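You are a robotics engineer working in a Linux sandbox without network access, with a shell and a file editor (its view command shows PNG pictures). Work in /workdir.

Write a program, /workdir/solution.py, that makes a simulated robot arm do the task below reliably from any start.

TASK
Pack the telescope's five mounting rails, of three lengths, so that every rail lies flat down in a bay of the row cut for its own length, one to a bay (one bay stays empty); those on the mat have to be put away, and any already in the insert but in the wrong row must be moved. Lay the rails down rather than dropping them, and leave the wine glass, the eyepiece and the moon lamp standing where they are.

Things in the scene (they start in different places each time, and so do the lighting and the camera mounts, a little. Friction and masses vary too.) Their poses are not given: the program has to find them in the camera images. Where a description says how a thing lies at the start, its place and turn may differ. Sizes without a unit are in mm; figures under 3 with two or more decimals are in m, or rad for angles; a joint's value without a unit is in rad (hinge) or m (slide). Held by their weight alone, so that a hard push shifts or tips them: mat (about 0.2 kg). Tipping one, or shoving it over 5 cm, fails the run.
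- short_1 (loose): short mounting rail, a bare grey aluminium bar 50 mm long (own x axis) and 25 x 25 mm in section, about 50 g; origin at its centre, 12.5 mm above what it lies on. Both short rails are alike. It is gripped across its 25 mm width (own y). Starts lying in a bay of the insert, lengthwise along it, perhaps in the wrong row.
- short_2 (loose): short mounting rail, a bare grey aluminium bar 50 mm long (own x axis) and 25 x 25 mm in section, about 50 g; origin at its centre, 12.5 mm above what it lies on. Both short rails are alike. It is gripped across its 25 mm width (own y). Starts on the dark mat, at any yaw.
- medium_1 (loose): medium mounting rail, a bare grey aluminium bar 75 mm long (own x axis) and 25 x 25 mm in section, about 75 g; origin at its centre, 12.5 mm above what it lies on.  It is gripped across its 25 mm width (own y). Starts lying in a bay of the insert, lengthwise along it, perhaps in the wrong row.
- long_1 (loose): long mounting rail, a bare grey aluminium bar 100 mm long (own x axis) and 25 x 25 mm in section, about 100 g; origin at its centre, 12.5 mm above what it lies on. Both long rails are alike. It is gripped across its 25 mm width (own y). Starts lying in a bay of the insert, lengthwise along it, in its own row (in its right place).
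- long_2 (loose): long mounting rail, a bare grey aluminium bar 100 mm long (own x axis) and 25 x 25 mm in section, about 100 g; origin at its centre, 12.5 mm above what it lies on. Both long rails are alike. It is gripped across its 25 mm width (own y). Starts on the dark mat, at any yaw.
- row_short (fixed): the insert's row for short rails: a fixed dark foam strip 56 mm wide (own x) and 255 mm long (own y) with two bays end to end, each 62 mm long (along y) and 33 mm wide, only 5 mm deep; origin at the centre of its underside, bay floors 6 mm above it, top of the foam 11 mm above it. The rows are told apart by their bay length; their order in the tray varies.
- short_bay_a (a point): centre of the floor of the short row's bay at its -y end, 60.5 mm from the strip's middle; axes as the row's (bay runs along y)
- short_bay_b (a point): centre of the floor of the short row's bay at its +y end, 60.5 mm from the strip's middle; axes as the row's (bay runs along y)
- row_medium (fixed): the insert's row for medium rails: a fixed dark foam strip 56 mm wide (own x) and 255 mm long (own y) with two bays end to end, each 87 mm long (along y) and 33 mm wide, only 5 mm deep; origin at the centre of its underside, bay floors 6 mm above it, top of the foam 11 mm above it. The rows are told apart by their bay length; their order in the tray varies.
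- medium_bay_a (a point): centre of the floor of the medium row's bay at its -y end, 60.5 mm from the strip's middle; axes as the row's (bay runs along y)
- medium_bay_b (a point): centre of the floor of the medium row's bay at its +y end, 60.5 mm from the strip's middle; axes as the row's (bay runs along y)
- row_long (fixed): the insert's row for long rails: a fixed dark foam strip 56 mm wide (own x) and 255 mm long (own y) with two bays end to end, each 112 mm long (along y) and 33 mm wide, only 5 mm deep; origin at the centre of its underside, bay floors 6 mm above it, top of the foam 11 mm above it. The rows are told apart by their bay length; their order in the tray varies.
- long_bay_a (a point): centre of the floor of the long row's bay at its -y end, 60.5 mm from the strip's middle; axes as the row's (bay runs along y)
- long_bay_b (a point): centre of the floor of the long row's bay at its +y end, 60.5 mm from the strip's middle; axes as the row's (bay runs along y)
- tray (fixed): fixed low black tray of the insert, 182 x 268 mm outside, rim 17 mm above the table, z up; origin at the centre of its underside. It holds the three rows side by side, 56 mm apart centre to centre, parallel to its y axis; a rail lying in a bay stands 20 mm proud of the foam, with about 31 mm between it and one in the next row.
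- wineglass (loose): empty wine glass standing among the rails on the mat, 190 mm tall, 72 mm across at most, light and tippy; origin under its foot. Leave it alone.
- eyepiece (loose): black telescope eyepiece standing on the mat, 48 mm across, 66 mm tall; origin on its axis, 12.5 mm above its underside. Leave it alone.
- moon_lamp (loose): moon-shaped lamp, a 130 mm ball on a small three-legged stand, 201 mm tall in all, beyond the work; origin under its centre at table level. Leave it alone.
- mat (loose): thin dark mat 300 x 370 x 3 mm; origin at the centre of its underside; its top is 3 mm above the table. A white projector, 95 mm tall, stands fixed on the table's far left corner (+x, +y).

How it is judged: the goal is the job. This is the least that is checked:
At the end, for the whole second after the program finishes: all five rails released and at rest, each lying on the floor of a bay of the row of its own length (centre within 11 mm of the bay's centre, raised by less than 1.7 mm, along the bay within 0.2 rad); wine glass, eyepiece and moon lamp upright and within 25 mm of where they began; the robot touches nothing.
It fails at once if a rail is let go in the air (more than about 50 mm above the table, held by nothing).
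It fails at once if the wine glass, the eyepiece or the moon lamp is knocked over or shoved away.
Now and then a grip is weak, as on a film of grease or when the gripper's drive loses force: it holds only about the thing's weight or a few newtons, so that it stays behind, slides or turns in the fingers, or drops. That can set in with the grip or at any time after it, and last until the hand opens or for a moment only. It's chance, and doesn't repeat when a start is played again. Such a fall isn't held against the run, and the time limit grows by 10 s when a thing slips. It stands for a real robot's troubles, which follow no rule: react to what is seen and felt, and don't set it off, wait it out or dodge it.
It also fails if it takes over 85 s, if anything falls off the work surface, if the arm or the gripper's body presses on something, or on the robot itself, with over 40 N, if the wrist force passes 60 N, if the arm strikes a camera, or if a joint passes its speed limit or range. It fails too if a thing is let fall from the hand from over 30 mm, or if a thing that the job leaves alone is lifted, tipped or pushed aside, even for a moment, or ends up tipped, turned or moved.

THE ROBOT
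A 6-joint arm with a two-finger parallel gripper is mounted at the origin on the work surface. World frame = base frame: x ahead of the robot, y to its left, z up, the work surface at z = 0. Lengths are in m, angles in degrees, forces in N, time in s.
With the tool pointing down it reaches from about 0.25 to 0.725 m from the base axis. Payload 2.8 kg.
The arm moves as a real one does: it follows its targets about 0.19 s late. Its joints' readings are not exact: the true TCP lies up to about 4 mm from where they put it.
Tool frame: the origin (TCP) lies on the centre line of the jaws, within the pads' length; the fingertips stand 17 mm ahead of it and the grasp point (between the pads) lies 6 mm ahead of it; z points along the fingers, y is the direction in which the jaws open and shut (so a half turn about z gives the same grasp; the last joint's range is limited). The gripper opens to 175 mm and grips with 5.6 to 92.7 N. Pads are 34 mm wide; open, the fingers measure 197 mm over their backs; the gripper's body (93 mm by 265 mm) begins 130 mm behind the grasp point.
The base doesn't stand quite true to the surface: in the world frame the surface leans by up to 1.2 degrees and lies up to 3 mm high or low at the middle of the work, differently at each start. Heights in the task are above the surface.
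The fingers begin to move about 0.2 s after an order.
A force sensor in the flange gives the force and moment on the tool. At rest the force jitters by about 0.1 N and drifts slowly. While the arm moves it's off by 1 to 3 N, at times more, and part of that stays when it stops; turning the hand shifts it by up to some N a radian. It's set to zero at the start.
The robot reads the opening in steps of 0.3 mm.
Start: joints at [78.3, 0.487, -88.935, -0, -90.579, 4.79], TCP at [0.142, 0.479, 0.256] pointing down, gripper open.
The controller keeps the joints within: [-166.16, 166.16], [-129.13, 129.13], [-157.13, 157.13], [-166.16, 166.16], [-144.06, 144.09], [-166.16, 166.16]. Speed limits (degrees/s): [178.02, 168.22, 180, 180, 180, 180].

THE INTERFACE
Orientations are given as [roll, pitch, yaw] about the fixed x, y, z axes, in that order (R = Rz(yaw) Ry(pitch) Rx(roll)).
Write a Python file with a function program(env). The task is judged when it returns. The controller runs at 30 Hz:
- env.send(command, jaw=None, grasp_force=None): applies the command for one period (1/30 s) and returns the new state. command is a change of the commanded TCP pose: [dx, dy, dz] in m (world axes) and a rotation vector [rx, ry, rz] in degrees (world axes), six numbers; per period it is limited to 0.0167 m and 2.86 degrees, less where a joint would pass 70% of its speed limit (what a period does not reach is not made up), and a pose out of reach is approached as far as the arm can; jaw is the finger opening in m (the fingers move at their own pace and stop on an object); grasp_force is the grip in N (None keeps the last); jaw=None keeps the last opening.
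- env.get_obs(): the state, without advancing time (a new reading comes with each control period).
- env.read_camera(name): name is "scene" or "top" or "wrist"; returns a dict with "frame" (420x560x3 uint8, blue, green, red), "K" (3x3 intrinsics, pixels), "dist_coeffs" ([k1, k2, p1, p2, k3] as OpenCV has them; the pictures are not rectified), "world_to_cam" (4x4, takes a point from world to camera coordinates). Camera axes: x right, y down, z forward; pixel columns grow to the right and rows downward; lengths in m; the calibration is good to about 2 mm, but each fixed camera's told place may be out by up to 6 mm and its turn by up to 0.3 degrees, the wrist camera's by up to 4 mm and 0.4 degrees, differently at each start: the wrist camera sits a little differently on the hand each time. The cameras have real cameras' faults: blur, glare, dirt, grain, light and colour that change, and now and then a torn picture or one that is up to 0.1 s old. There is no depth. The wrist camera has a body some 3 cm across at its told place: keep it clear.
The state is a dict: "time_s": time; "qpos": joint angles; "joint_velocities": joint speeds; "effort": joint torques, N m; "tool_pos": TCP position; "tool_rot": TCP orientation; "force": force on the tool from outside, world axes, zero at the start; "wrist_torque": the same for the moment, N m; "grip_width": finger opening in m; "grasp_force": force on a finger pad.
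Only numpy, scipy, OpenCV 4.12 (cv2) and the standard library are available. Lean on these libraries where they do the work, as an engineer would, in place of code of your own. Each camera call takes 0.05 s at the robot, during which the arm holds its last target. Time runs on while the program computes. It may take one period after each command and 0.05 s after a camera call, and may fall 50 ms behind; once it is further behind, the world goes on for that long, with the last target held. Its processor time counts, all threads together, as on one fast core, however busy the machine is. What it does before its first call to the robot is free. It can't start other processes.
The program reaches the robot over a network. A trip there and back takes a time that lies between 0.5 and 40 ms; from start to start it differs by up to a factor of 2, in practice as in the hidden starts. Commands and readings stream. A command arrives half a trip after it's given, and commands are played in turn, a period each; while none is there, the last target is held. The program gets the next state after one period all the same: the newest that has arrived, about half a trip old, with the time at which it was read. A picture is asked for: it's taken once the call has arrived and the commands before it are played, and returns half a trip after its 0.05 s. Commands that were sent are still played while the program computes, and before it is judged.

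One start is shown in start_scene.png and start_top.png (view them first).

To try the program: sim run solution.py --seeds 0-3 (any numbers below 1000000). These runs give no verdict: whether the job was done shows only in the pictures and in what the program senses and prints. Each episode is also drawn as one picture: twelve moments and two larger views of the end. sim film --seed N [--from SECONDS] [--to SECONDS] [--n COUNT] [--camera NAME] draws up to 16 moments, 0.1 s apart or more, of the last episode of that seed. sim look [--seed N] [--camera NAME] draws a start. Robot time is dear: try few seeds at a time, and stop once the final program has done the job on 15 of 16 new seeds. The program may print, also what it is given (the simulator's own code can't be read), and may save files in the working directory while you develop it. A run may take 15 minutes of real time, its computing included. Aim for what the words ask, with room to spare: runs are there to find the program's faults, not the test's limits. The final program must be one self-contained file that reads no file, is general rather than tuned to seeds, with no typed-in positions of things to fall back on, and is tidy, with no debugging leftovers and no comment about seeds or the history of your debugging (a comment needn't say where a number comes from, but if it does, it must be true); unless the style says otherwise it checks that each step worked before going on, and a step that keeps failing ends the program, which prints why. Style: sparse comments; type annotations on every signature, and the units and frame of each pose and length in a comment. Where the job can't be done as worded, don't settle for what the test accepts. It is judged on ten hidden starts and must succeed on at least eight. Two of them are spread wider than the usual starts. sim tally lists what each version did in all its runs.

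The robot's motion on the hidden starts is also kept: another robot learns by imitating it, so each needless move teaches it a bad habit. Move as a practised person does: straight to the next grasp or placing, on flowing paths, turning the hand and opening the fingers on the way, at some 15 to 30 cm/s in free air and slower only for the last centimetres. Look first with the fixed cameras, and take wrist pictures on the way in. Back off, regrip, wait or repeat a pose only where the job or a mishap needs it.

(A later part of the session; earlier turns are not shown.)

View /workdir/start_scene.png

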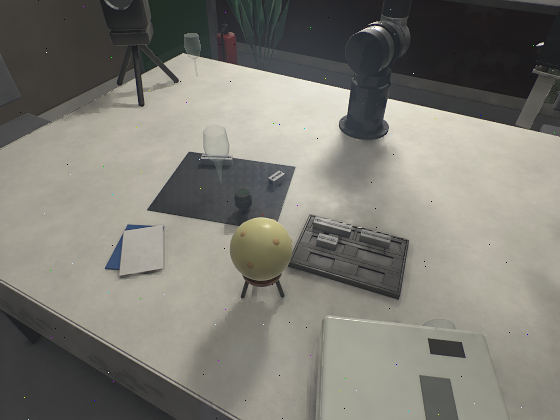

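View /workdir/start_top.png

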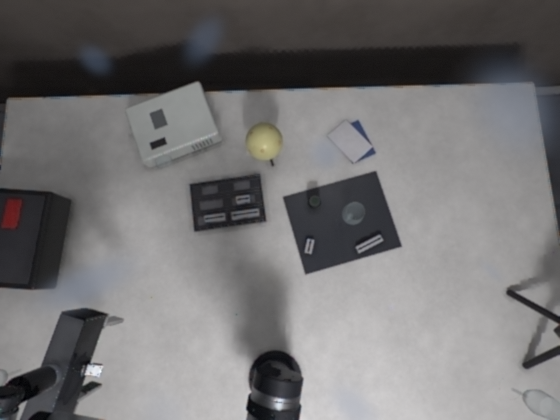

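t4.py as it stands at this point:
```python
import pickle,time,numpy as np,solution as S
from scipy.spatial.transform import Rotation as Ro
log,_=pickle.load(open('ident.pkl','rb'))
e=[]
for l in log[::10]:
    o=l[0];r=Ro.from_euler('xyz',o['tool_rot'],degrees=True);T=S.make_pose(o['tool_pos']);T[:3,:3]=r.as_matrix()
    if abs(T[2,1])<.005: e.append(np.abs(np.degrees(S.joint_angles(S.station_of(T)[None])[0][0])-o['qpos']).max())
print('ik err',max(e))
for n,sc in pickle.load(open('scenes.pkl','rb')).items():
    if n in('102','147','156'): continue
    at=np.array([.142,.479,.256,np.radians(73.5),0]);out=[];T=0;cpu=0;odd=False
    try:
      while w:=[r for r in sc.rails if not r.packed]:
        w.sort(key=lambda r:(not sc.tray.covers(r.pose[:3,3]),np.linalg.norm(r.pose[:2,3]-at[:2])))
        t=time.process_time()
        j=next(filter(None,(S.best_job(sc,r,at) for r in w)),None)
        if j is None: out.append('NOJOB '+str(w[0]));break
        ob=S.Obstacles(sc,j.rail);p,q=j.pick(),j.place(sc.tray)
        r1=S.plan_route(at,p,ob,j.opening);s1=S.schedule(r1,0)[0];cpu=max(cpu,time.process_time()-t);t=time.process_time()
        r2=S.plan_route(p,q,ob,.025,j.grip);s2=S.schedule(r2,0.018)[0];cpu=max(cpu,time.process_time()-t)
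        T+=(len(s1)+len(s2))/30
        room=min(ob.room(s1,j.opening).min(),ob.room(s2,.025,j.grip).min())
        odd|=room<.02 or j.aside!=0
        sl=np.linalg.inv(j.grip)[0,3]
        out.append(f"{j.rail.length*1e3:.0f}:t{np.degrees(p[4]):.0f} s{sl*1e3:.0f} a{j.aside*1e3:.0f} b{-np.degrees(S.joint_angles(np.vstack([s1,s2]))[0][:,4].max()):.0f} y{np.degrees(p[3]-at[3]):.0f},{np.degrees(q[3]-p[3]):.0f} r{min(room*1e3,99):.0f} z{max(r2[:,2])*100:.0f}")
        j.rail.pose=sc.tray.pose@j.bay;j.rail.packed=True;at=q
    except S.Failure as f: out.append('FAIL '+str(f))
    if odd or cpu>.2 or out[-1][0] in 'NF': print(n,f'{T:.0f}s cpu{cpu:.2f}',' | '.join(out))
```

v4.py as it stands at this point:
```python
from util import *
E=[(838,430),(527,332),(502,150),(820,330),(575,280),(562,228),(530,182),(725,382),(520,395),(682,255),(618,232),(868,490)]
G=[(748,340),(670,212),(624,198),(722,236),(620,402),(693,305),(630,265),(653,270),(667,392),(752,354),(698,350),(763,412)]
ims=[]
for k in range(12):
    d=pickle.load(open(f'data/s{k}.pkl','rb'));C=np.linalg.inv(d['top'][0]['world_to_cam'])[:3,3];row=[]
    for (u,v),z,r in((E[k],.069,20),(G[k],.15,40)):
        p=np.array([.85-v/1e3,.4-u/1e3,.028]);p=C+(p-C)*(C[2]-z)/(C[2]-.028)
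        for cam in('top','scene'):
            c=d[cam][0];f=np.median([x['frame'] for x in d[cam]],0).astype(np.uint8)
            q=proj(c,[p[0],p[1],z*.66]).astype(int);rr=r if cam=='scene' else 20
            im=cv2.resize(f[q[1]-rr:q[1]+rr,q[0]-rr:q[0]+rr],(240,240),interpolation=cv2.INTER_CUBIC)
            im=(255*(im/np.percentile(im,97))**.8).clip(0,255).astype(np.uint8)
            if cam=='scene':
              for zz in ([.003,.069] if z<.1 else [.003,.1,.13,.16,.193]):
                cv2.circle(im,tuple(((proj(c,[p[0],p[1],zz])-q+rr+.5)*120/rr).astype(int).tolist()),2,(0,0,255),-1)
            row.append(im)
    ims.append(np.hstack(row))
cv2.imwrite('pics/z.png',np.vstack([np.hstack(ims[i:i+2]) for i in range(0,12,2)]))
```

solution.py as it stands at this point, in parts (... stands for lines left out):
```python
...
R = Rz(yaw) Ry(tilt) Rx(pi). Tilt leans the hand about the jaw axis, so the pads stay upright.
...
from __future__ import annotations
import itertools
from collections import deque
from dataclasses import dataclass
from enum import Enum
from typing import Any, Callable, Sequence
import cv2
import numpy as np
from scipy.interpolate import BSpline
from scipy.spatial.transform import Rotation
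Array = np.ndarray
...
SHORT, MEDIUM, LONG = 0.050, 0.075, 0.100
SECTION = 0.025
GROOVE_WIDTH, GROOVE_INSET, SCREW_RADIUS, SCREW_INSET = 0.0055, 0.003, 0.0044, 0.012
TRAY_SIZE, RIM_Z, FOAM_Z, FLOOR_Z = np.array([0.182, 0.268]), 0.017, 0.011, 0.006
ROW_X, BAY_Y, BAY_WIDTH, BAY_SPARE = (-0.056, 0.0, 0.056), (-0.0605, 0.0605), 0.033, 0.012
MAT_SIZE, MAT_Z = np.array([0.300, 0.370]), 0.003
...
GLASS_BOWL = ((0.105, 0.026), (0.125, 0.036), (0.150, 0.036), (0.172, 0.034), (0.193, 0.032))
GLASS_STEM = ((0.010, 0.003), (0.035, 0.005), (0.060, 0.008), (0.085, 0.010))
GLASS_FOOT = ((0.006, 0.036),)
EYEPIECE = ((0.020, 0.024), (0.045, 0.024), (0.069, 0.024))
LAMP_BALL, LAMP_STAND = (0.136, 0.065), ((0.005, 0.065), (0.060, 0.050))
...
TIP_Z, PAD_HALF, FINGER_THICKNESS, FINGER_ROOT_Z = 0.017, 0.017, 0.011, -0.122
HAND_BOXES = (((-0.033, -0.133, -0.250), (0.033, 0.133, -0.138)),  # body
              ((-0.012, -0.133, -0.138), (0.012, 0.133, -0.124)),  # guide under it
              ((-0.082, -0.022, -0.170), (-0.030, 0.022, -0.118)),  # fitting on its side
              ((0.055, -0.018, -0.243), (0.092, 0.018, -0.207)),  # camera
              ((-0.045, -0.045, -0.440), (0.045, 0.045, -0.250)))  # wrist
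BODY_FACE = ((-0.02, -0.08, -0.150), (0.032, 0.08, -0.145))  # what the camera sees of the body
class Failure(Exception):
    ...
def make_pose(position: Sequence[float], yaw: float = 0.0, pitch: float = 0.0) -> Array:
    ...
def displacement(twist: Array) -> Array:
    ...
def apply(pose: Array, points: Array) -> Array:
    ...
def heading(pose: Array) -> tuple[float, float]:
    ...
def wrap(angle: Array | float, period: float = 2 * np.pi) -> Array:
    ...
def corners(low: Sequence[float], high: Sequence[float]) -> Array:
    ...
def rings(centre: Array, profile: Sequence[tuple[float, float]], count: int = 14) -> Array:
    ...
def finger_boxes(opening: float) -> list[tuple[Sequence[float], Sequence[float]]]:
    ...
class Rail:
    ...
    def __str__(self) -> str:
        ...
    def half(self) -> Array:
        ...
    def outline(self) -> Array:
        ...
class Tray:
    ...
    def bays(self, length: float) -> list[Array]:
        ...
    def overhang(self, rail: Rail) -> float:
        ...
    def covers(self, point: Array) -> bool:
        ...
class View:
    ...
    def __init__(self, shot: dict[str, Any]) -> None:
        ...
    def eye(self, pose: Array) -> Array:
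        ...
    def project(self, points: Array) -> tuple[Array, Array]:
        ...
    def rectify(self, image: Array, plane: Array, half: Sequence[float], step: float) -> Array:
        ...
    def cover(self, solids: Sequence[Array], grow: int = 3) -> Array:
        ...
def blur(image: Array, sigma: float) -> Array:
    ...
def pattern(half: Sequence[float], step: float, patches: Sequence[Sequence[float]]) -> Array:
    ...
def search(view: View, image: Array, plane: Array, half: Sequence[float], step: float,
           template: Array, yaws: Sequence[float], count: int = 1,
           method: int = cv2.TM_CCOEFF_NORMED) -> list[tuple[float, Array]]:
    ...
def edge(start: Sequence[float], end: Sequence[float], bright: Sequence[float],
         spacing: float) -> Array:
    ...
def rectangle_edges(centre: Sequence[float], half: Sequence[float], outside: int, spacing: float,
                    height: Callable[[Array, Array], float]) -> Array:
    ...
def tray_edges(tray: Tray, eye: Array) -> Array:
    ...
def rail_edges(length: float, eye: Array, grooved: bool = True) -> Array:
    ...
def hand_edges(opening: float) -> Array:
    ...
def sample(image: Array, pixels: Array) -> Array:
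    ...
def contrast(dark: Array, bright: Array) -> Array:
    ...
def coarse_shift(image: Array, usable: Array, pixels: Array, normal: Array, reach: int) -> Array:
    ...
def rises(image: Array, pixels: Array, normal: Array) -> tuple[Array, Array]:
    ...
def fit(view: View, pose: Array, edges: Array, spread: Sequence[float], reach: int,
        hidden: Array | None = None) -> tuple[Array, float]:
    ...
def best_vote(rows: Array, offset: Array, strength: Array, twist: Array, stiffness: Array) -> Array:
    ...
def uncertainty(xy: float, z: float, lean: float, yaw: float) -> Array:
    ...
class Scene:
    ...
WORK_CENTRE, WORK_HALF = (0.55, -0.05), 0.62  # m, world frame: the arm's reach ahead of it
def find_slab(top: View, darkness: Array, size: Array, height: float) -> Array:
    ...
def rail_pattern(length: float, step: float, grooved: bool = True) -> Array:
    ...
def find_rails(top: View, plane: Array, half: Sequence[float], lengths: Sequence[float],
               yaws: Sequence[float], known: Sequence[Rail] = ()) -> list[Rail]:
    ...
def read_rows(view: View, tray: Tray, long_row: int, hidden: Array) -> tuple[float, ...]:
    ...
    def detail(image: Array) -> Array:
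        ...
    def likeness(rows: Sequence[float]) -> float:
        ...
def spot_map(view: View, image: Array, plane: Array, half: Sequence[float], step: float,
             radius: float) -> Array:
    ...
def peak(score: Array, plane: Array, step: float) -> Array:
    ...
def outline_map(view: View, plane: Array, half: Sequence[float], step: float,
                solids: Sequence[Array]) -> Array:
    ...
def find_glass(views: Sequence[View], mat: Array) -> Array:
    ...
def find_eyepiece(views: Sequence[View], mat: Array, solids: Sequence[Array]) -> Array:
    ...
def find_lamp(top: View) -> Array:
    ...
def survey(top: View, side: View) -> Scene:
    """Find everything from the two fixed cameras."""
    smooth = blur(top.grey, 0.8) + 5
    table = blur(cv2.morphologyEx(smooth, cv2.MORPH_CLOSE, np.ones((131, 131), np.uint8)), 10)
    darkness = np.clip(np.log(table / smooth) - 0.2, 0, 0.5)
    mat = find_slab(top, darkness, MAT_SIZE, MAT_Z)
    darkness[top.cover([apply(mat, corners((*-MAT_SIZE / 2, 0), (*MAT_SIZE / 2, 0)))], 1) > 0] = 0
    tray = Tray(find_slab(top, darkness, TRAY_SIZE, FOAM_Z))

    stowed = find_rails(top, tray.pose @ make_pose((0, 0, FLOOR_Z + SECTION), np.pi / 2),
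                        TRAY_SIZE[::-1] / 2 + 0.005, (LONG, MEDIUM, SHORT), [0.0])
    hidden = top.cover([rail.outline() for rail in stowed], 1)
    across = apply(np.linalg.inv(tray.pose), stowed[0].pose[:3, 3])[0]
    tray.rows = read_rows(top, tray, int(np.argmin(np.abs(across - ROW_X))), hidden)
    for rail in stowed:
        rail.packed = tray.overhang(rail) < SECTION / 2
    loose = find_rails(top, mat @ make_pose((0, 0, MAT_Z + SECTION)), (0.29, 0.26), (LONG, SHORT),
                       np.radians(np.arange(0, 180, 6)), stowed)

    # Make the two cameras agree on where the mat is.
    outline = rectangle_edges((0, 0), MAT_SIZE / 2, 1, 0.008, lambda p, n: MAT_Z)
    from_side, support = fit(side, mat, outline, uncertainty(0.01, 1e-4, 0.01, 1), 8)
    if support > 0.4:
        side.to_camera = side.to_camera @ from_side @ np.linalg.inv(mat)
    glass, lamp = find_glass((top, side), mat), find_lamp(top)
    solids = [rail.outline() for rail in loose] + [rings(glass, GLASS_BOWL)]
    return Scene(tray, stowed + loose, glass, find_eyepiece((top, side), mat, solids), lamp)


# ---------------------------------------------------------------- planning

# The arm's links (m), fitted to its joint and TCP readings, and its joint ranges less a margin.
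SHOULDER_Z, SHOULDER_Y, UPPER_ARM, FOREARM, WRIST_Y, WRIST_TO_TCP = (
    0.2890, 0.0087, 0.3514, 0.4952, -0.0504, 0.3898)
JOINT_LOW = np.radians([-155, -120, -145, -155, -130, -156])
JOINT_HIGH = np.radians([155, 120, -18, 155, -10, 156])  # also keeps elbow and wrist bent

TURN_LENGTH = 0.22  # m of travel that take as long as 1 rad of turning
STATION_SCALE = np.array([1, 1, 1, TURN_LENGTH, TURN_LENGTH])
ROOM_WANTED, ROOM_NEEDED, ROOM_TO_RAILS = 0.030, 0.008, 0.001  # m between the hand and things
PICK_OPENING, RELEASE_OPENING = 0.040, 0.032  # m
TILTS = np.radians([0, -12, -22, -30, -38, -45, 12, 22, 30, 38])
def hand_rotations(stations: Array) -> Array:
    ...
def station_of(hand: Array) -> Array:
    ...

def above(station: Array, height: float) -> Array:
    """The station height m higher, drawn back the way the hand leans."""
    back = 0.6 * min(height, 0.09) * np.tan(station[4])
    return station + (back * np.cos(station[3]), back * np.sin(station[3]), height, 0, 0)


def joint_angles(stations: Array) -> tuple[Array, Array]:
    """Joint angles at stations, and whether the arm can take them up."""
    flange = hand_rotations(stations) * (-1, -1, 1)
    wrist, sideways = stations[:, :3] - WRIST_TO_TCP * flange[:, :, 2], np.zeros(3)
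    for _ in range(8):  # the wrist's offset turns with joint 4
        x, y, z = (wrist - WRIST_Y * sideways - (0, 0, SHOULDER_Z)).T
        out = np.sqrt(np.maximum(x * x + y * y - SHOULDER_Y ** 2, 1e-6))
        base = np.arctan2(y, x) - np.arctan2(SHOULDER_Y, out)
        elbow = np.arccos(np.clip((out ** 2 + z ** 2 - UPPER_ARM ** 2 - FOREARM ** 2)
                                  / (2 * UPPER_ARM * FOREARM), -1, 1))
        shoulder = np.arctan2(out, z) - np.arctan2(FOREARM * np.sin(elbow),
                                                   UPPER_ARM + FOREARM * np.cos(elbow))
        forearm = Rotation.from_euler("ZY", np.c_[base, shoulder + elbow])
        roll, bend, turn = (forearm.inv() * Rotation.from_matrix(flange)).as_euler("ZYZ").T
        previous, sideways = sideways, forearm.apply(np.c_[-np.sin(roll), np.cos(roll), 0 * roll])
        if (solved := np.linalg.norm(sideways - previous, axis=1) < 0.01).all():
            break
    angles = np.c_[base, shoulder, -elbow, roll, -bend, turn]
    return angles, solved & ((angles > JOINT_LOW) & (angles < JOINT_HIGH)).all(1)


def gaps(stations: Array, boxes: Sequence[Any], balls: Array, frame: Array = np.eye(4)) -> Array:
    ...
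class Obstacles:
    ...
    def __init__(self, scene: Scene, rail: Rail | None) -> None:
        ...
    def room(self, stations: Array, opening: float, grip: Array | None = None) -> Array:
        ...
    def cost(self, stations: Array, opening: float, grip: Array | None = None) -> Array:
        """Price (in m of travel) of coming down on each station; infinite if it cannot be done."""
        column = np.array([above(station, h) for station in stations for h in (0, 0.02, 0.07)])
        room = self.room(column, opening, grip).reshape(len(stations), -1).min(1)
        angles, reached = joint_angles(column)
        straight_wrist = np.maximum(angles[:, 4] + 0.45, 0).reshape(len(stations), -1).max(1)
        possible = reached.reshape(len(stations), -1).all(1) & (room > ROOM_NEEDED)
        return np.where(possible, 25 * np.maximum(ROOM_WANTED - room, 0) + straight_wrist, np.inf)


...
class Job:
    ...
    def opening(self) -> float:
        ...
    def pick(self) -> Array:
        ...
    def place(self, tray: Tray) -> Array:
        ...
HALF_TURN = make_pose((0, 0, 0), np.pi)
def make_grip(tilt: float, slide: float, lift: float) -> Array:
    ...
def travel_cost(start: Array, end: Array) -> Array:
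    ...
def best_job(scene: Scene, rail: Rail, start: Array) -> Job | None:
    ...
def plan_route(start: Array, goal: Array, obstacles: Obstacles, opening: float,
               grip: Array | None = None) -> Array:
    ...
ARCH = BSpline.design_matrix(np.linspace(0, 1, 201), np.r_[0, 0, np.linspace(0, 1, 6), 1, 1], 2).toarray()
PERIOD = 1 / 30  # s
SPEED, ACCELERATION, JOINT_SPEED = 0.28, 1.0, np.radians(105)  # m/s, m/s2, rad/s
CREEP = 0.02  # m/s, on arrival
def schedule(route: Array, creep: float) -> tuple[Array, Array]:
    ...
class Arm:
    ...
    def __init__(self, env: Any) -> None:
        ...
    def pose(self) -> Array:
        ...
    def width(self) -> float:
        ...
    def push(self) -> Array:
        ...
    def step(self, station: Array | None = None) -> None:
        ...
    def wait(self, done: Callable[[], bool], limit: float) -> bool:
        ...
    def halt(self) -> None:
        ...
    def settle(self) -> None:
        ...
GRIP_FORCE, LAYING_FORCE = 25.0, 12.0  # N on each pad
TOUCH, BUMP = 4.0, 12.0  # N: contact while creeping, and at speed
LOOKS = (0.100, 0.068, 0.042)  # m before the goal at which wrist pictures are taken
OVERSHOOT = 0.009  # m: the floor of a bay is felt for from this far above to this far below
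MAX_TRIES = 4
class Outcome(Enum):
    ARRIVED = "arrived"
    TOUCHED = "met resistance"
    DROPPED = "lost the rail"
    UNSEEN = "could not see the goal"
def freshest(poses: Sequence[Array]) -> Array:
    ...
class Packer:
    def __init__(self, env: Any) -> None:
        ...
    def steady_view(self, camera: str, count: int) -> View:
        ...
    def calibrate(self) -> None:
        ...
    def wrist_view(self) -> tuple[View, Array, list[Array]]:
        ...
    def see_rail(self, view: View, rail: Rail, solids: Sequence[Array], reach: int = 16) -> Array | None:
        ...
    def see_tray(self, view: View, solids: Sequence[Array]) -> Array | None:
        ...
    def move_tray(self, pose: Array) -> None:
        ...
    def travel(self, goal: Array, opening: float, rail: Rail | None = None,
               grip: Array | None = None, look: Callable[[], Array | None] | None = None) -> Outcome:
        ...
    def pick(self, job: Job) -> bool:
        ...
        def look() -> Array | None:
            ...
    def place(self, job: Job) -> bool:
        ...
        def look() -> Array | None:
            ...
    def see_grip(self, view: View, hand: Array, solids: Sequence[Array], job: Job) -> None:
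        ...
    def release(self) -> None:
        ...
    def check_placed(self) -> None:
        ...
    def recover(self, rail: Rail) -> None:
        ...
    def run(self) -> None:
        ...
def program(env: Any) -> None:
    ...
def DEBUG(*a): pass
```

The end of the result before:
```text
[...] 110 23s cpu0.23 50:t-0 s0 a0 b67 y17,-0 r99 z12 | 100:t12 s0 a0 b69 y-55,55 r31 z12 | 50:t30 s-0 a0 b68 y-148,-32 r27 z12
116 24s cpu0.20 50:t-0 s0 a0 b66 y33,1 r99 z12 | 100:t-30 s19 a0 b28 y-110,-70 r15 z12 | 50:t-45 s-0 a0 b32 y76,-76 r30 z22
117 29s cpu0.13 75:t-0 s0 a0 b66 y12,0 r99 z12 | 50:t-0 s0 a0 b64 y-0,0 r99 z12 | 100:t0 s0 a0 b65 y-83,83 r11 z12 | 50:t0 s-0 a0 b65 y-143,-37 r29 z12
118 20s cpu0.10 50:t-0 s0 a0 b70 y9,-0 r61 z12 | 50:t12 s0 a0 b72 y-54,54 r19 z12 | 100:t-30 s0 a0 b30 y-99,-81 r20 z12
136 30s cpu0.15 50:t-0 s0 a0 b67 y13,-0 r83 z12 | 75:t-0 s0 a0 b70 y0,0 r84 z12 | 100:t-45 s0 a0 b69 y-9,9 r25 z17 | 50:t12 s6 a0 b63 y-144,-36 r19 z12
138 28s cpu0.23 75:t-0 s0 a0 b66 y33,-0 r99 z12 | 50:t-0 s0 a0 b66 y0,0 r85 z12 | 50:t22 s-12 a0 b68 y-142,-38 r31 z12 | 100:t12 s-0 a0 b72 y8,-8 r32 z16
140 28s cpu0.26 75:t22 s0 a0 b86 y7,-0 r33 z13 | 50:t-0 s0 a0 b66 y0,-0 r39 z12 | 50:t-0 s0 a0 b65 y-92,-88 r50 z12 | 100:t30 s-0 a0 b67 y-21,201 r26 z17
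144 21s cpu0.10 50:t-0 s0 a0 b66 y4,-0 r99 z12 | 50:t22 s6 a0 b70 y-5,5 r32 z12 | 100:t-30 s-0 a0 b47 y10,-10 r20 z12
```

```bash
cd /workdir; export OMP_NUM_THREADS=1 OPENBLAS_NUM_THREADS=1; python3 - <<'E'
t=open('t4.py').read()
t=t.replace("if n in('102','147','156'): continue","if n not in('s102','117','s134','116'): continue")
t=t.replace("        r1=S.plan","        print(n,j.rail,p.round(3),q.round(3),(ob.room(np.array([S.above(p,h) for h in (0,.02,.03,.05,.07,.1)]),.04)*1e3).round(),'glass',(S.apply(np.linalg.inv(j.rail.pose),[sc.glass,sc.eyepiece])*1e3).round().tolist())\n        r1=S.plan")
t=t.replace("        sl=np","        if room<.02: print((ob.room(r1[::8],.04)*1e3).round(),(ob.room(r2[::8],.025,j.grip)*1e3).round())\n        sl=np")
exec(t)
E
```

```text
ik err 0.39795272574772866
s102 75 mm rail [ 0.436  0.268  0.037  1.451 -0.   ] [ 0.548  0.266  0.037  1.451 -0.   ] [281. 284. 286. 290. 296. 306.] glass [[-547.0, -166.0, -19.0], [-462.0, -268.0, -19.0]]
s102 50 mm rail [ 0.534  0.144  0.037  1.434 -0.   ] [ 0.478  0.153  0.037  1.451 -0.   ] [132. 137. 140. 147. 156. 171.] glass [[-434.0, -61.0, -19.0], [-348.0, -162.0, -19.0]]
s102 100 mm rail [ 0.481 -0.242  0.038  0.804 -0.663] [ 0.436  0.28   0.041  1.451 -0.663] [14. 23. 21. 19. 15. 16.] glass [[-0.0, -76.0, -15.0], [129.0, -107.0, -15.0]]
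[186. 187. 189. 191. 194. 198. 201. 200. 196. 195. 196. 175. 120.  69.
  40.  32.  32.  35.  22.  14.  13.  13.  15.  18.  21.  14.] [ 19.  21.  26.  27.  25.  23.  24.  34.  44.  28.  21.  27.  67. 110.
 154. 199. 236. 238. 242. 246. 248. 248. 247. 245. 244. 241.]
s102 50 mm rail [ 0.504 -0.411  0.031  1.694 -0.   ] [ 0.492  0.273  0.034  1.451 -0.   ] [44. 46. 47. 52. 60. 60.] glass [[111.0, -45.0, -15.0], [169.0, -165.0, -15.0]]
s102 28s cpu0.15 75:t-0 s0 a0 b65 y10,-0 r99 z12 | 50:t-0 s0 a0 b65 y-1,1 r99 z12 | 100:t-38 s0 a0 b56 y-37,37 r13 z12 | 50:t-0 s0 a0 b56 y14,-14 r27 z21
s134 50 mm rail [ 0.638  0.166  0.037  1.718 -0.   ] [ 0.582  0.159  0.037  1.736 -0.   ] [31. 40. 46. 60. 74. 99.] glass [[-411.0, 271.0, -19.0], [-290.0, 301.0, -19.0]]
s134 100 mm rail [ 0.552 -0.221  0.034 -0.027  0.209] [0.637 0.168 0.037 1.736 0.209] [43. 47. 48. 55. 68. 81.] glass [[-120.0, -63.0, -15.0], [-171.0, 51.0, -15.0]]
s134 50 mm rail [ 0.485 -0.412  0.034  2.172  0.209] [0.602 0.04  0.037 1.736 0.209] [25. 40. 41. 44. 52. 64.] glass [[139.0, -29.0, -15.0], [261.0, -54.0, -15.0]]
s134 14s cpu0.06 50:t-0 s0 a0 b68 y25,1 r31 z12 | 100:t12 s0 a0 b68 y-101,101 r43 z12 | FAIL no clear way for the hand
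116 50 mm rail [ 0.485  0.282  0.037  1.857 -0.   ] [ 0.601  0.31   0.037  1.874 -0.   ] [274. 281. 285. 294. 304. 320.] glass [[-488.0, 3.0, -19.0], [-361.0, 74.0, -19.0]]
116 100 mm rail [ 0.618 -0.074  0.037 -0.054 -0.524] [ 0.488  0.294  0.04  -1.267 -0.524] [15. 24. 29. 44. 48. 49.] glass [[10.0, 114.0, -16.0], [120.0, 18.0, -16.0]]
[263. 264. 264. 265. 267. 269. 269. 262. 251. 213. 172. 145. 134. 126.
  81.  55.  48.  50.  52.  51.  46.  38.  29.  20.  18.  15.] [ 15.  17.  21.  22.  30.  31.  27.  28.  41.  67.  99. 135. 169. 190.
 212. 236. 262. 283. 297. 304. 303. 298. 294. 291. 289. 289.]
116 50 mm rail [ 0.629 -0.313  0.038  0.051 -0.785] [ 0.637  0.195  0.041 -1.267 -0.785] [38. 51. 59. 63. 62. 63.] glass [[2.0, -125.0, -16.0], [101.0, -232.0, -16.0]]
116 24s cpu0.20 50:t-0 s0 a0 b66 y33,1 r99 z12 | 100:t-30 s19 a0 b28 y-110,-70 r15 z12 | 50:t-45 s-0 a0 b32 y76,-76 r30 z22
117 75 mm rail [ 0.563  0.225  0.037  1.498 -0.   ] [ 0.506  0.224  0.037  1.498 -0.   ] [103. 108. 112. 121. 131. 149.] glass [[-541.0, 88.0, -19.0], [-528.0, -45.0, -19.0]]
117 50 mm rail [ 0.498  0.102  0.037  1.498 -0.   ] [ 0.441  0.108  0.037  1.498 -0.   ] [128. 131. 134. 140. 148. 163.] glass [[-414.0, 32.0, -19.0], [-401.0, -101.0, -19.0]]
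117 100 mm rail [ 0.535 -0.242  0.031  0.046  0.   ] [ 0.562  0.22   0.034  1.498 -0.   ] [11. 12. 13. 13. 20. 47.] glass [[-101.0, -62.0, -15.0], [32.0, -65.0, -15.0]]
[185. 185. 186. 187. 190. 193. 195. 195. 195. 195. 202. 186. 157. 129.
 104.  81.  62.  48.  35.  22.  14.  13.  13.  13.  12.  11.] [ 11.  12.  12.  12.  14.  14.  24.  38.  56.  80. 111. 147. 183. 169.
 131. 112. 108. 113. 120. 124. 122. 117. 112. 108. 104. 100.]
117 50 mm rail [ 0.395 -0.464  0.031 -1.002  0.   ] [ 0.45   0.228  0.034 -1.644  0.   ] [42. 44. 45. 51. 64. 88.] glass [[109.0, -118.0, -15.0], [40.0, -232.0, -15.0]]
117 29s cpu0.13 75:t-0 s0 a0 b66 y12,0 r99 z12 | 50:t-0 s0 a0 b64 y-0,0 r99 z12 | 100:t0 s0 a0 b65 y-83,83 r11 z12 | 50:t0 s-0 a0 b65 y-143,-37 r29 z12
```

```bash
cd /workdir; python3 - <<'E'
s=open('/workdir/solution.py').read()
s=s.replace("JOINT_LOW = np.radians([-155, -120, -145, -155, -130, -156])","JOINT_LOW = np.radians([-155, -120, -145, -155, -130, -160])")
s=s.replace("np.radians([155, 120, -18, 155, -10, 156])","np.radians([155, 120, -15, 155, -10, 160])")
s=s.replace('''def joint_angles(stations: Array) -> tuple[Array, Array]:
    """Joint angles at stations, and whether the arm can take them up."""''','''def joint_angles(stations: Array, spare: float = 0.0) -> tuple[Array, Array]:
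    """Joint angles at stations, and whether the arm can take them up with spare rad in hand."""''')
s=s.replace("((angles > JOINT_LOW) & (angles < JOINT_HIGH))","((angles > JOINT_LOW + spare) & (angles < JOINT_HIGH - spare))")
s=s.replace("angles, reached = joint_angles(column)","angles, reached = joint_angles(column, 0.1)")
s=s.replace("for h in (0, 0.02, 0.07)])","for h in (0, 0.025, 0.085)])")
s=s.replace("25 * np.maximum(ROOM_WANTED - room, 0) + straight_wrist, np.inf)","15 * lack + 2000 * lack ** 2 + straight_wrist, np.inf)").replace("        possible = reached.re","        lack = np.maximum(ROOM_WANTED - room, 0)\n        possible = reached.re")
open('/workdir/solution.py','w').write(s)
E
export OMP_NUM_THREADS=1 OPENBLAS_NUM_THREADS=1; python3 t4.py
cat > tail.py <<'E'

import pickle, uuid, time, traceback
np.set_printoptions(precision=1, suppress=True, linewidth=160)
class Spy:
    def __init__(s, env): s.env=env; s.log=[]; s.pics=[]; s.t=0
    def get_obs(s): return s.env.get_obs()
    def send(s, c, jaw=None, grasp_force=None):
        o=s.env.send(c, jaw=jaw, grasp_force=grasp_force); s.t=o['time_s']; s.log.append((o,c,jaw,grasp_force)); return o
    def read_camera(s, n):
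        c=s.env.read_camera(n); s.pics.append((n,len(s.log),c)); return c
_program=program
_sr,_st=Packer.see_rail,Packer.see_tray
def _show(p): return None if p is None else np.r_[p[:3,3]*1e3,np.degrees(heading(p))]
def sr(self,view,rail,*a,**k):
    p=_sr(self,view,rail,*a,**k); DEBUG('   rail',_show(p),SUP[0],'z',round(self.arm.pose[2,3]*1e3)); return p
def st(self,*a,**k):
    p=_st(self,*a,**k); DEBUG('   tray',_show(p),SUP[0],'z',round(self.arm.pose[2,3]*1e3)); return p
Packer.see_rail,Packer.see_tray=sr,st
_fit=fit; SUP=[0]
def fit(*a,**k):
    p,s=_fit(*a,**k); SUP[0]=round(s,2); return p,s
def program(env):
    global DEBUG
    spy=Spy(env); name=uuid.uuid4().hex[:5]; print('log',name)
    def DEBUG(*a): print(f'{spy.t:.1f}',*a)
    try: _program(spy)
    except Exception: print(traceback.format_exc())
    pickle.dump((spy.log,spy.pics),open(f'/workdir/logs/{name}.pkl','wb'))
E
mkdir -p logs; cat solution.py tail.py > dbg.py; sim run dbg.py --seeds 0
```

```text
ik err 0.39795272574772866
s3 19s cpu0.27 50:t-0 s0 a0 b66 y2,0 r69 z12 | 100:t-0 s0 a0 b66 y-8,8 r28 z12 | 50:t-38 s12 a0 b17 y-105,-75 r16 z12
s4 23s cpu0.34 50:t22 s0 a0 b88 y1,1 r41 z13 | 50:t-0 s0 a0 b64 y-0,0 r33 z12 | 100:t30 s-19 a0 b66 y-142,142 r15 z22
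s7 19s cpu0.28 50:t-0 s0 a0 b65 y26,0 r99 z12 | 50:t12 s0 a0 b67 y-64,64 r33 z12 | 100:t22 s-0 a30 b41 y61,-61 r21 z12
106 20s cpu0.21 50:t-0 s0 a0 b68 y17,-0 r99 z12 | 100:t-12 s-0 a30 b57 y-100,-80 r28 z12 | 50:t-30 s0 a0 b57 y2,-2 r30 z12
116 24s cpu0.28 50:t-0 s0 a0 b66 y33,1 r99 z12 | 100:t-30 s37 a0 b28 y-110,-70 r18 z12 | 50:t-45 s-0 a0 b32 y76,-76 r29 z22
117 28s cpu0.25 75:t-0 s0 a0 b66 y12,0 r99 z12 | 50:t-0 s0 a0 b64 y-0,0 r99 z12 | 100:t30 s-37 a0 b65 y-83,83 r21 z12 | 50:t0 s-0 a0 b65 y-143,-37 r27 z12
122 24s cpu0.24 50:t-0 s0 a0 b70 y8,0 r99 z12 | 100:t-38 s19 a0 b28 y-149,149 r28 z12 | 50:t-0 s0 a0 b53 y-6,6 r38 z12
136 30s cpu0.32 50:t-0 s0 a0 b67 y13,-0 r83 z12 | 75:t-0 s0 a0 b70 y0,0 r84 z12 | 100:t-45 s0 a0 b69 y-9,9 r25 z17 | 50:t12 s6 a30 b66 y-144,-36 r22 z12
138 28s cpu0.24 75:t-0 s0 a0 b66 y33,-0 r99 z12 | 50:t-0 s0 a0 b66 y0,0 r85 z12 | 50:t22 s-6 a0 b68 y-142,-38 r25 z12 | 100:t12 s-0 a0 b72 y8,-8 r32 z16
140 28s cpu0.24 75:t22 s0 a0 b86 y7,-0 r33 z13 | 50:t-0 s0 a0 b66 y0,-0 r39 z12 | 50:t-0 s0 a0 b65 y-92,-88 r50 z12 | 100:t30 s-0 a0 b67 y-21,201 r26 z17
144 21s cpu0.10 50:t-0 s0 a0 b66 y4,-0 r99 z12 | 50:t22 s6 a0 b70 y-5,5 r32 z12 | 100:t-30 s-0 a0 b47 y10,-10 r20 z12
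146 22s cpu0.23 50:t-0 s0 a0 b70 y11,0 r99 z12 | 100:t12 s0 a0 b73 y-52,52 r32 z12 | 50:t12 s-0 a-30 b61 y-126,-54 r28 z12
seed 0: ran (9.0 s, 0.2 s of it while the program computed)
  peaks (forces smoothed over 0.04 s; joint_speed as a share of its limit): {'wrist_N': 23.12, 'joint_speed': 0.2}
  printed:
    log 55ebd
    0.0 job 50 mm rail [515.3  87.3  36.5  72.7  -0. ] [568.4  72.9  36.5  72.7  -0. ]
    2.7    tray [580.7 127.7   2.6 -16.7  -0. ] 0.53 z 138
    2.7    rail [513.4 101.3  21.4  75.1   0. ] 0.61 z 138
    2.9    rail None 0.54 z 120
    3.2    rail [507.5  86.6  22.9  73.6  -0. ] 0.91 z 101
    5.0 grip 0.96 [ 0.4 -0.3  0.6] [-0.  -1.9]
    5.0    tray [580.4 129.8   2.9 -16.9  -0.1] 0.56 z 119
    5.3 grip 0.92 [ 0.4 -0.3  1.2] [-0.1 -1.6]
    5.3    tray [581.5 129.5  10.1 -16.5   0.1] 0.53 z 124
    5.6 grip 0.82 [ 0.5 -0.3  1.6] [-0.1 -1.5]
    5.6    tray [581.6 129.3  10.1 -16.4   0. ] 0.54 z 103
    7.4 touch Outcome.TOUCHED -5.8 [0.2 0.3]
    7.6 job 75 mm rail [653.1 174.   49.8  72.7  12. ] [544.9 203.   50.   73.7  11.8]
    reaching for the 75 mm rail: met resistance
    stopped: recovery is not written yet
seed 0 drawn, picture: /workdir/pics/film_22_0.png
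1 run
```

```bash
cd /workdir; cat > lv.py <<'E'
import sys,pickle,numpy as np,cv2
np.set_printoptions(precision=1,suppress=True,linewidth=160)
log,pics=pickle.load(open(f'logs/{sys.argv[1]}.pkl','rb'))
t0,t1=map(float,sys.argv[2:4])
if len(sys.argv)<5:
  for o,c,j,f in log:
    if t0<=o['time_s']<=t1: print(f"{o['time_s']:.2f}",o['tool_pos']*1e3,np.array(c[:3])*1e3,o['force'],(o['wrist_torque']*10),round(o['grip_width']*1e3,1),round(o['grasp_force'],1),j,f)
else:
  ims=[]
  for n,i,c in pics:
    t=log[i-1][0]['time_s'] if i else 0
    if t0<=t<=t1:
        im=(255*(c['frame']/np.percentile(c['frame'],95))**.7).clip(0,255).astype(np.uint8);cv2.putText(im,f'{t:.1f}',(5,410),0,.7,(0,0,255),2);ims.append(im)
  while len(ims)%3: ims.append(ims[0]*0)
  cv2.imwrite('pics/z.png',np.vstack([np.hstack(ims[i:i+3]) for i in range(0,len(ims),3)]))
E
python3 lv.py 55ebd 3.8 4.9; python3 lv.py 55ebd 6.8 9;python3 lv.py 55ebd 1 9 p
```

View /workdir/pics/z.png

```text
3.82 [508.1  87.6  54.2] [-0. -0. -1.] [ 0.7  0.1 -0.1] [-0.2 -0.1 -0.1] 40.1 0.0 0.04 25.0
3.85 [508.   87.5  52.7] [-0. -0. -1.] [ 0.1 -0.1  0.1] [ 0.   0.1 -0. ] 40.1 0.0 0.04 25.0
3.88 [507.9  87.4  51.4] [-0.  -0.  -0.9] [ 0.2 -0.2 -0.2] [-0.  -0.1  0. ] 40.1 0.0 0.04 25.0
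3.92 [507.9  87.3  50.1] [-0.  -0.  -0.9] [-0.   0.2 -0.8] [ 0.1 -0.   0. ] 40.1 0.0 0.04 25.0
3.95 [507.8  87.2  48.8] [-0.  -0.  -0.8] [-0.2  0.4 -0.3] [0.  0.1 0.1] 40.1 0.0 0.04 25.0
3.98 [507.8  87.2  47.7] [-0.  -0.  -0.7] [-0.4  0.2  0.3] [0.1 0.2 0. ] 40.1 0.0 0.04 25.0
4.02 [507.8  87.2  46.7] [-0.  -0.  -0.7] [-0.7  0.7  0.1] [0.2 0.1 0. ] 40.1 0.0 0.04 25.0
4.05 [507.8  87.1  45.7] [-0. -0. -0.] [-0.1  0.2 -0.1] [ 0.1  0.  -0. ] 40.1 0.0 0.04 25.0
4.08 [507.8  87.1  44.8] [0. 0. 0.] [-0.1 -0.2 -0. ] [ 0.1 -0.1  0.1] 40.1 0.0 0.0 25.0
4.12 [507.7  87.1  44. ] [0. 0. 0.] [ 0.2 -0.3 -0.1] [-0.   0.1 -0. ] 40.1 0.0 0.0 25.0
4.15 [507.7  87.   43.3] [0. 0. 0.] [-0.3  0.3 -0.1] [-0.  -0.1 -0. ] 40.1 0.0 0.0 25.0
4.18 [507.6  87.   42.8] [0. 0. 0.] [-0.  -0.2 -0.4] [ 0.1  0.1 -0. ] 40.1 0.0 0.0 25.0
4.22 [507.6  87.   42.4] [0. 0. 0.] [0.4 0.2 0.2] [ 0.2 -0.1  0. ] 40.1 0.0 0.0 25.0
4.25 [507.6  87.   42.1] [0. 0. 0.] [0.1 0.2 0.1] [ 0.1 -0.2 -0. ] 40.1 0.0 0.0 25.0
4.28 [507.6  87.   42. ] [0. 0. 0.] [ 0.1  0.1 -0.5] [ 0.1 -0.1  0. ] 38.2 0.0 0.0 25.0
4.32 [507.7  87.   41.9] [0. 0. 0.] [ 0.1  0.5 -0.1] [ 0.2 -0.2  0. ] 33.1 0.0 0.0 25.0
4.35 [507.7  87.   41.8] [0. 0. 0.] [ 0.1 -0.1  0. ] [ 0.1 -0.2 -0.1] 26.1 0.0 0.0 25.0
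4.38 [507.8  87.   41.8] [0. 0. 0.] [-0.1 -0.   1.1] [ 0.1  0.9 -0. ] 24.8 25.0 0.0 25.0
4.42 [507.8  87.   41.8] [-0.  -0.   1.2] [-0.1  0.5  1.3] [0.3 1.  0.1] 24.8 25.0 0.0 25.0
4.45 [507.8  87.   41.8] [-0.  -0.   1.7] [-0.3  0.4  1.2] [0.2 0.9 0. ] 24.8 25.0 0.0 25.0
4.48 [507.8  87.   41.8] [-0. -0.  3.] [-0.4  0.4  1.2] [0.5 0.9 0. ] 24.8 25.0 0.0 25.0
4.52 [507.8  87.   41.8] [-0.  -0.   4.2] [-0.5  0.3  0.9] [ 0.5  1.1 -0.1] 24.8 25.0 0.0 25.0
4.55 [507.8  87.   41.8] [-0.  -0.   5.3] [-0.2  0.5  1.4] [0.5 0.8 0. ] 24.8 25.0 0.0 25.0
4.58 [507.5  86.9  41.9] [-0.  -0.   6.4] [ 1.3  0.4 -1.9] [ 0.2 -1.5 -0.1] 24.8 25.0 0.0 25.0
4.62 [506.5  86.6  42.6] [-0.  -0.   7.6] [-0.2 -0.3 -2.9] [ 0.  -0.2  0.1] 24.8 25.0 0.0 25.0
4.65 [505.4  86.3  44.6] [-0.  -0.   8.7] [-0.1  0.1 -3.6] [-0.1  0.6  0. ] 24.8 25.0 0.0 25.0
4.68 [504.8  86.2  48. ] [ 0.  -0.   9.3] [-1.4 -1.5 -2.7] [-0.1  0.7 -0. ] 24.8 25.0 0.0 25.0
4.72 [504.8  86.2  52.9] [ 0.3 -0.1  9.2] [-0.9 -0.5 -2.9] [-0.2  0.6 -0.1] 24.8 25.0 0.0 25.0
4.75 [505.2  86.3  58.9] [ 0.8 -0.2  8.2] [-0.7 -1.2 -1.6] [-0.1 -0.  -0. ] 24.8 25.0 0.0 25.0
4.78 [505.8  86.4  65.9] [ 1.4 -0.4  7. ] [-0.7 -0.5 -2.4] [-0.   0.1 -0.1] 24.8 25.0 0.0 25.0
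4.82 [506.4  86.5  73.6] [ 2.1 -0.6  5.6] [-0.1 -0.1 -2. ] [ 0.1 -0.1 -0. ] 24.8 25.0 0.0 25.0
4.85 [507.2  86.6  81.5] [ 2.8 -0.8  3.9] [-0.3 -0.9 -1.4] [0.1 0.3 0. ] 24.8 25.0 0.0 25.0
4.88 [508.2  86.6  89.4] [ 3.4 -1.   2.1] [-0.3 -0.5  0.5] [0.3 0.4 0. ] 24.8 25.0 0.0 25.0
6.83 [564.8  71.8  51.8] [ 0.  -0.  -0.7] [ 0.2  0.2 -0.3] [ 0.1 -0.  -0.2] 24.8 12.0 0.0 12.0
6.86 [564.8  71.8  51.2] [ 0.  -0.  -0.7] [-0.4  0.1 -0.2] [ 0.1  0.  -0.1] 24.8 12.0 0.0 12.0
6.89 [564.8  71.8  50.5] [ 0.  -0.  -0.7] [-0.  -0.1  0.4] [0.1 0.1 0. ] 24.8 12.0 0.0 12.0
6.92 [564.8  71.8  49.8] [ 0.  -0.  -0.7] [-0.5  0.7 -0.2] [ 0.2  0.  -0. ] 24.8 12.0 0.0 12.0
6.96 [564.8  71.8  49.1] [ 0.  -0.  -0.7] [-0.4  0.1 -0.3] [0.1 0.1 0.1] 24.8 12.0 0.0 12.0
6.99 [564.8  71.8  48.5] [ 0.  -0.  -0.7] [ 0.2  0.3 -0.1] [0.1 0.1 0.2] 24.8 12.0 0.0 12.0
7.03 [564.8  71.8  47.8] [ 0.  -0.  -0.7] [ 0.  -0.  -0.6] [-0.  -0.1 -0.3] 24.8 12.0 0.0 12.0
7.06 [564.8  71.8  47.1] [ 0.  -0.  -0.7] [-0.2  0.1 -0.3] [-0.1  0.1  0.1] 24.8 12.0 0.0 12.0
7.09 [564.8  71.8  46.4] [ 0.  -0.  -0.7] [-0.6  0.5 -0.3] [ 0.2  0.3 -0.2] 24.8 12.0 0.0 12.0
7.12 [564.8  71.8  45.8] [ 0.  -0.  -0.7] [-0.5  0.   0. ] [-0.1  0.2 -0. ] 24.8 12.0 0.0 12.0
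7.16 [564.8  71.8  45.1] [ 0.  -0.  -0.7] [0.  0.8 0.4] [-0.  -0.1  0.2] 24.8 12.0 0.0 12.0
7.19 [564.8  71.8  44.4] [ 0.  -0.  -0.7] [0.1 0.4 0.2] [0.1 0.1 0.1] 24.8 12.0 0.0 12.0
7.22 [564.8  71.8  43.8] [ 0.  -0.  -0.7] [-0.1  0.4 -0.3] [ 0.1 -0.1 -0.1] 24.8 12.0 0.0 12.0
7.26 [564.8  71.8  43.1] [ 0.  -0.  -0.7] [-0.3  0.3 -0.5] [ 0.1 -0.1  0.1] 24.8 12.0 0.0 12.0
7.29 [564.8  71.8  42.4] [ 0.  -0.  -0.2] [-0.4  0.5 -0.8] [-0.1  0.1  0. ] 24.8 12.0 0.0 12.0
7.33 [564.8  71.8  41.8] [0. 0. 0.] [ 0.5  0.3 -0.3] [-0.2 -0.  -0.1] 24.8 12.0 0.0 12.0
7.36 [564.8  71.8  41.6] [0. 0. 0.] [-2.   0.7 22.6] [ 1.8  8.3 -0.1] 24.8 12.0 0.0 12.0
7.39 [564.8  71.8  41.6] [0. 0. 0.] [-3.5  0.3 22.6] [ 0.9 10.2 -0.1] 24.8 12.0 0.032 12.0
7.42 [564.8  71.8  41.6] [0. 0. 0.] [-4.3  0.3 22.7] [ 0.6 12.5  0.2] 24.8 12.0 0.032 12.0
7.46 [564.8  71.8  41.6] [0. 0. 0.] [-5.   0.2 23.7] [ 0.4 14.3  0.1] 24.8 12.0 0.032 12.0
7.49 [565.   71.8  41.6] [0. 0. 0.] [-4.3 -0.8 23.3] [-2.8 12.4 -0.1] 24.8 12.0 0.032 12.0
7.53 [565.1  71.8  41.6] [0. 0. 0.] [-3.8 -1.4 22.3] [-4.4 12.   0.1] 24.8 12.0 0.032 12.0
7.56 [565.3  71.9  41.6] [0. 0. 0.] [-3.4 -1.6 21.3] [-4.7 10.9 -0.1] 24.8 12.0 0.032 12.0
7.59 [565.5  72.   41.2] [0. 0. 0.] [-0.5  0.5 -2.2] [0.3 0.5 0. ] 26.7 0.0 0.032 12.0
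7.62 [565.7  72.   40.5] [0. 0. 0.] [ 0.3  0.9 -0.6] [ 0.7 -0.8 -0.1] 29.3 0.0 0.032 12.0
7.66 [565.4  72.   39.9] [-0.  -0.   1.2] [0.2 0.5 0.3] [ 0.1 -0.3 -0. ] 30.8 0.0 0.032 12.0
7.69 [565.   71.9  39.3] [0.7 0.4 0.3] [-0.1  0.5 -0.3] [-0.1  0.5 -0.1] 31.5 0.0 0.032 12.0
```

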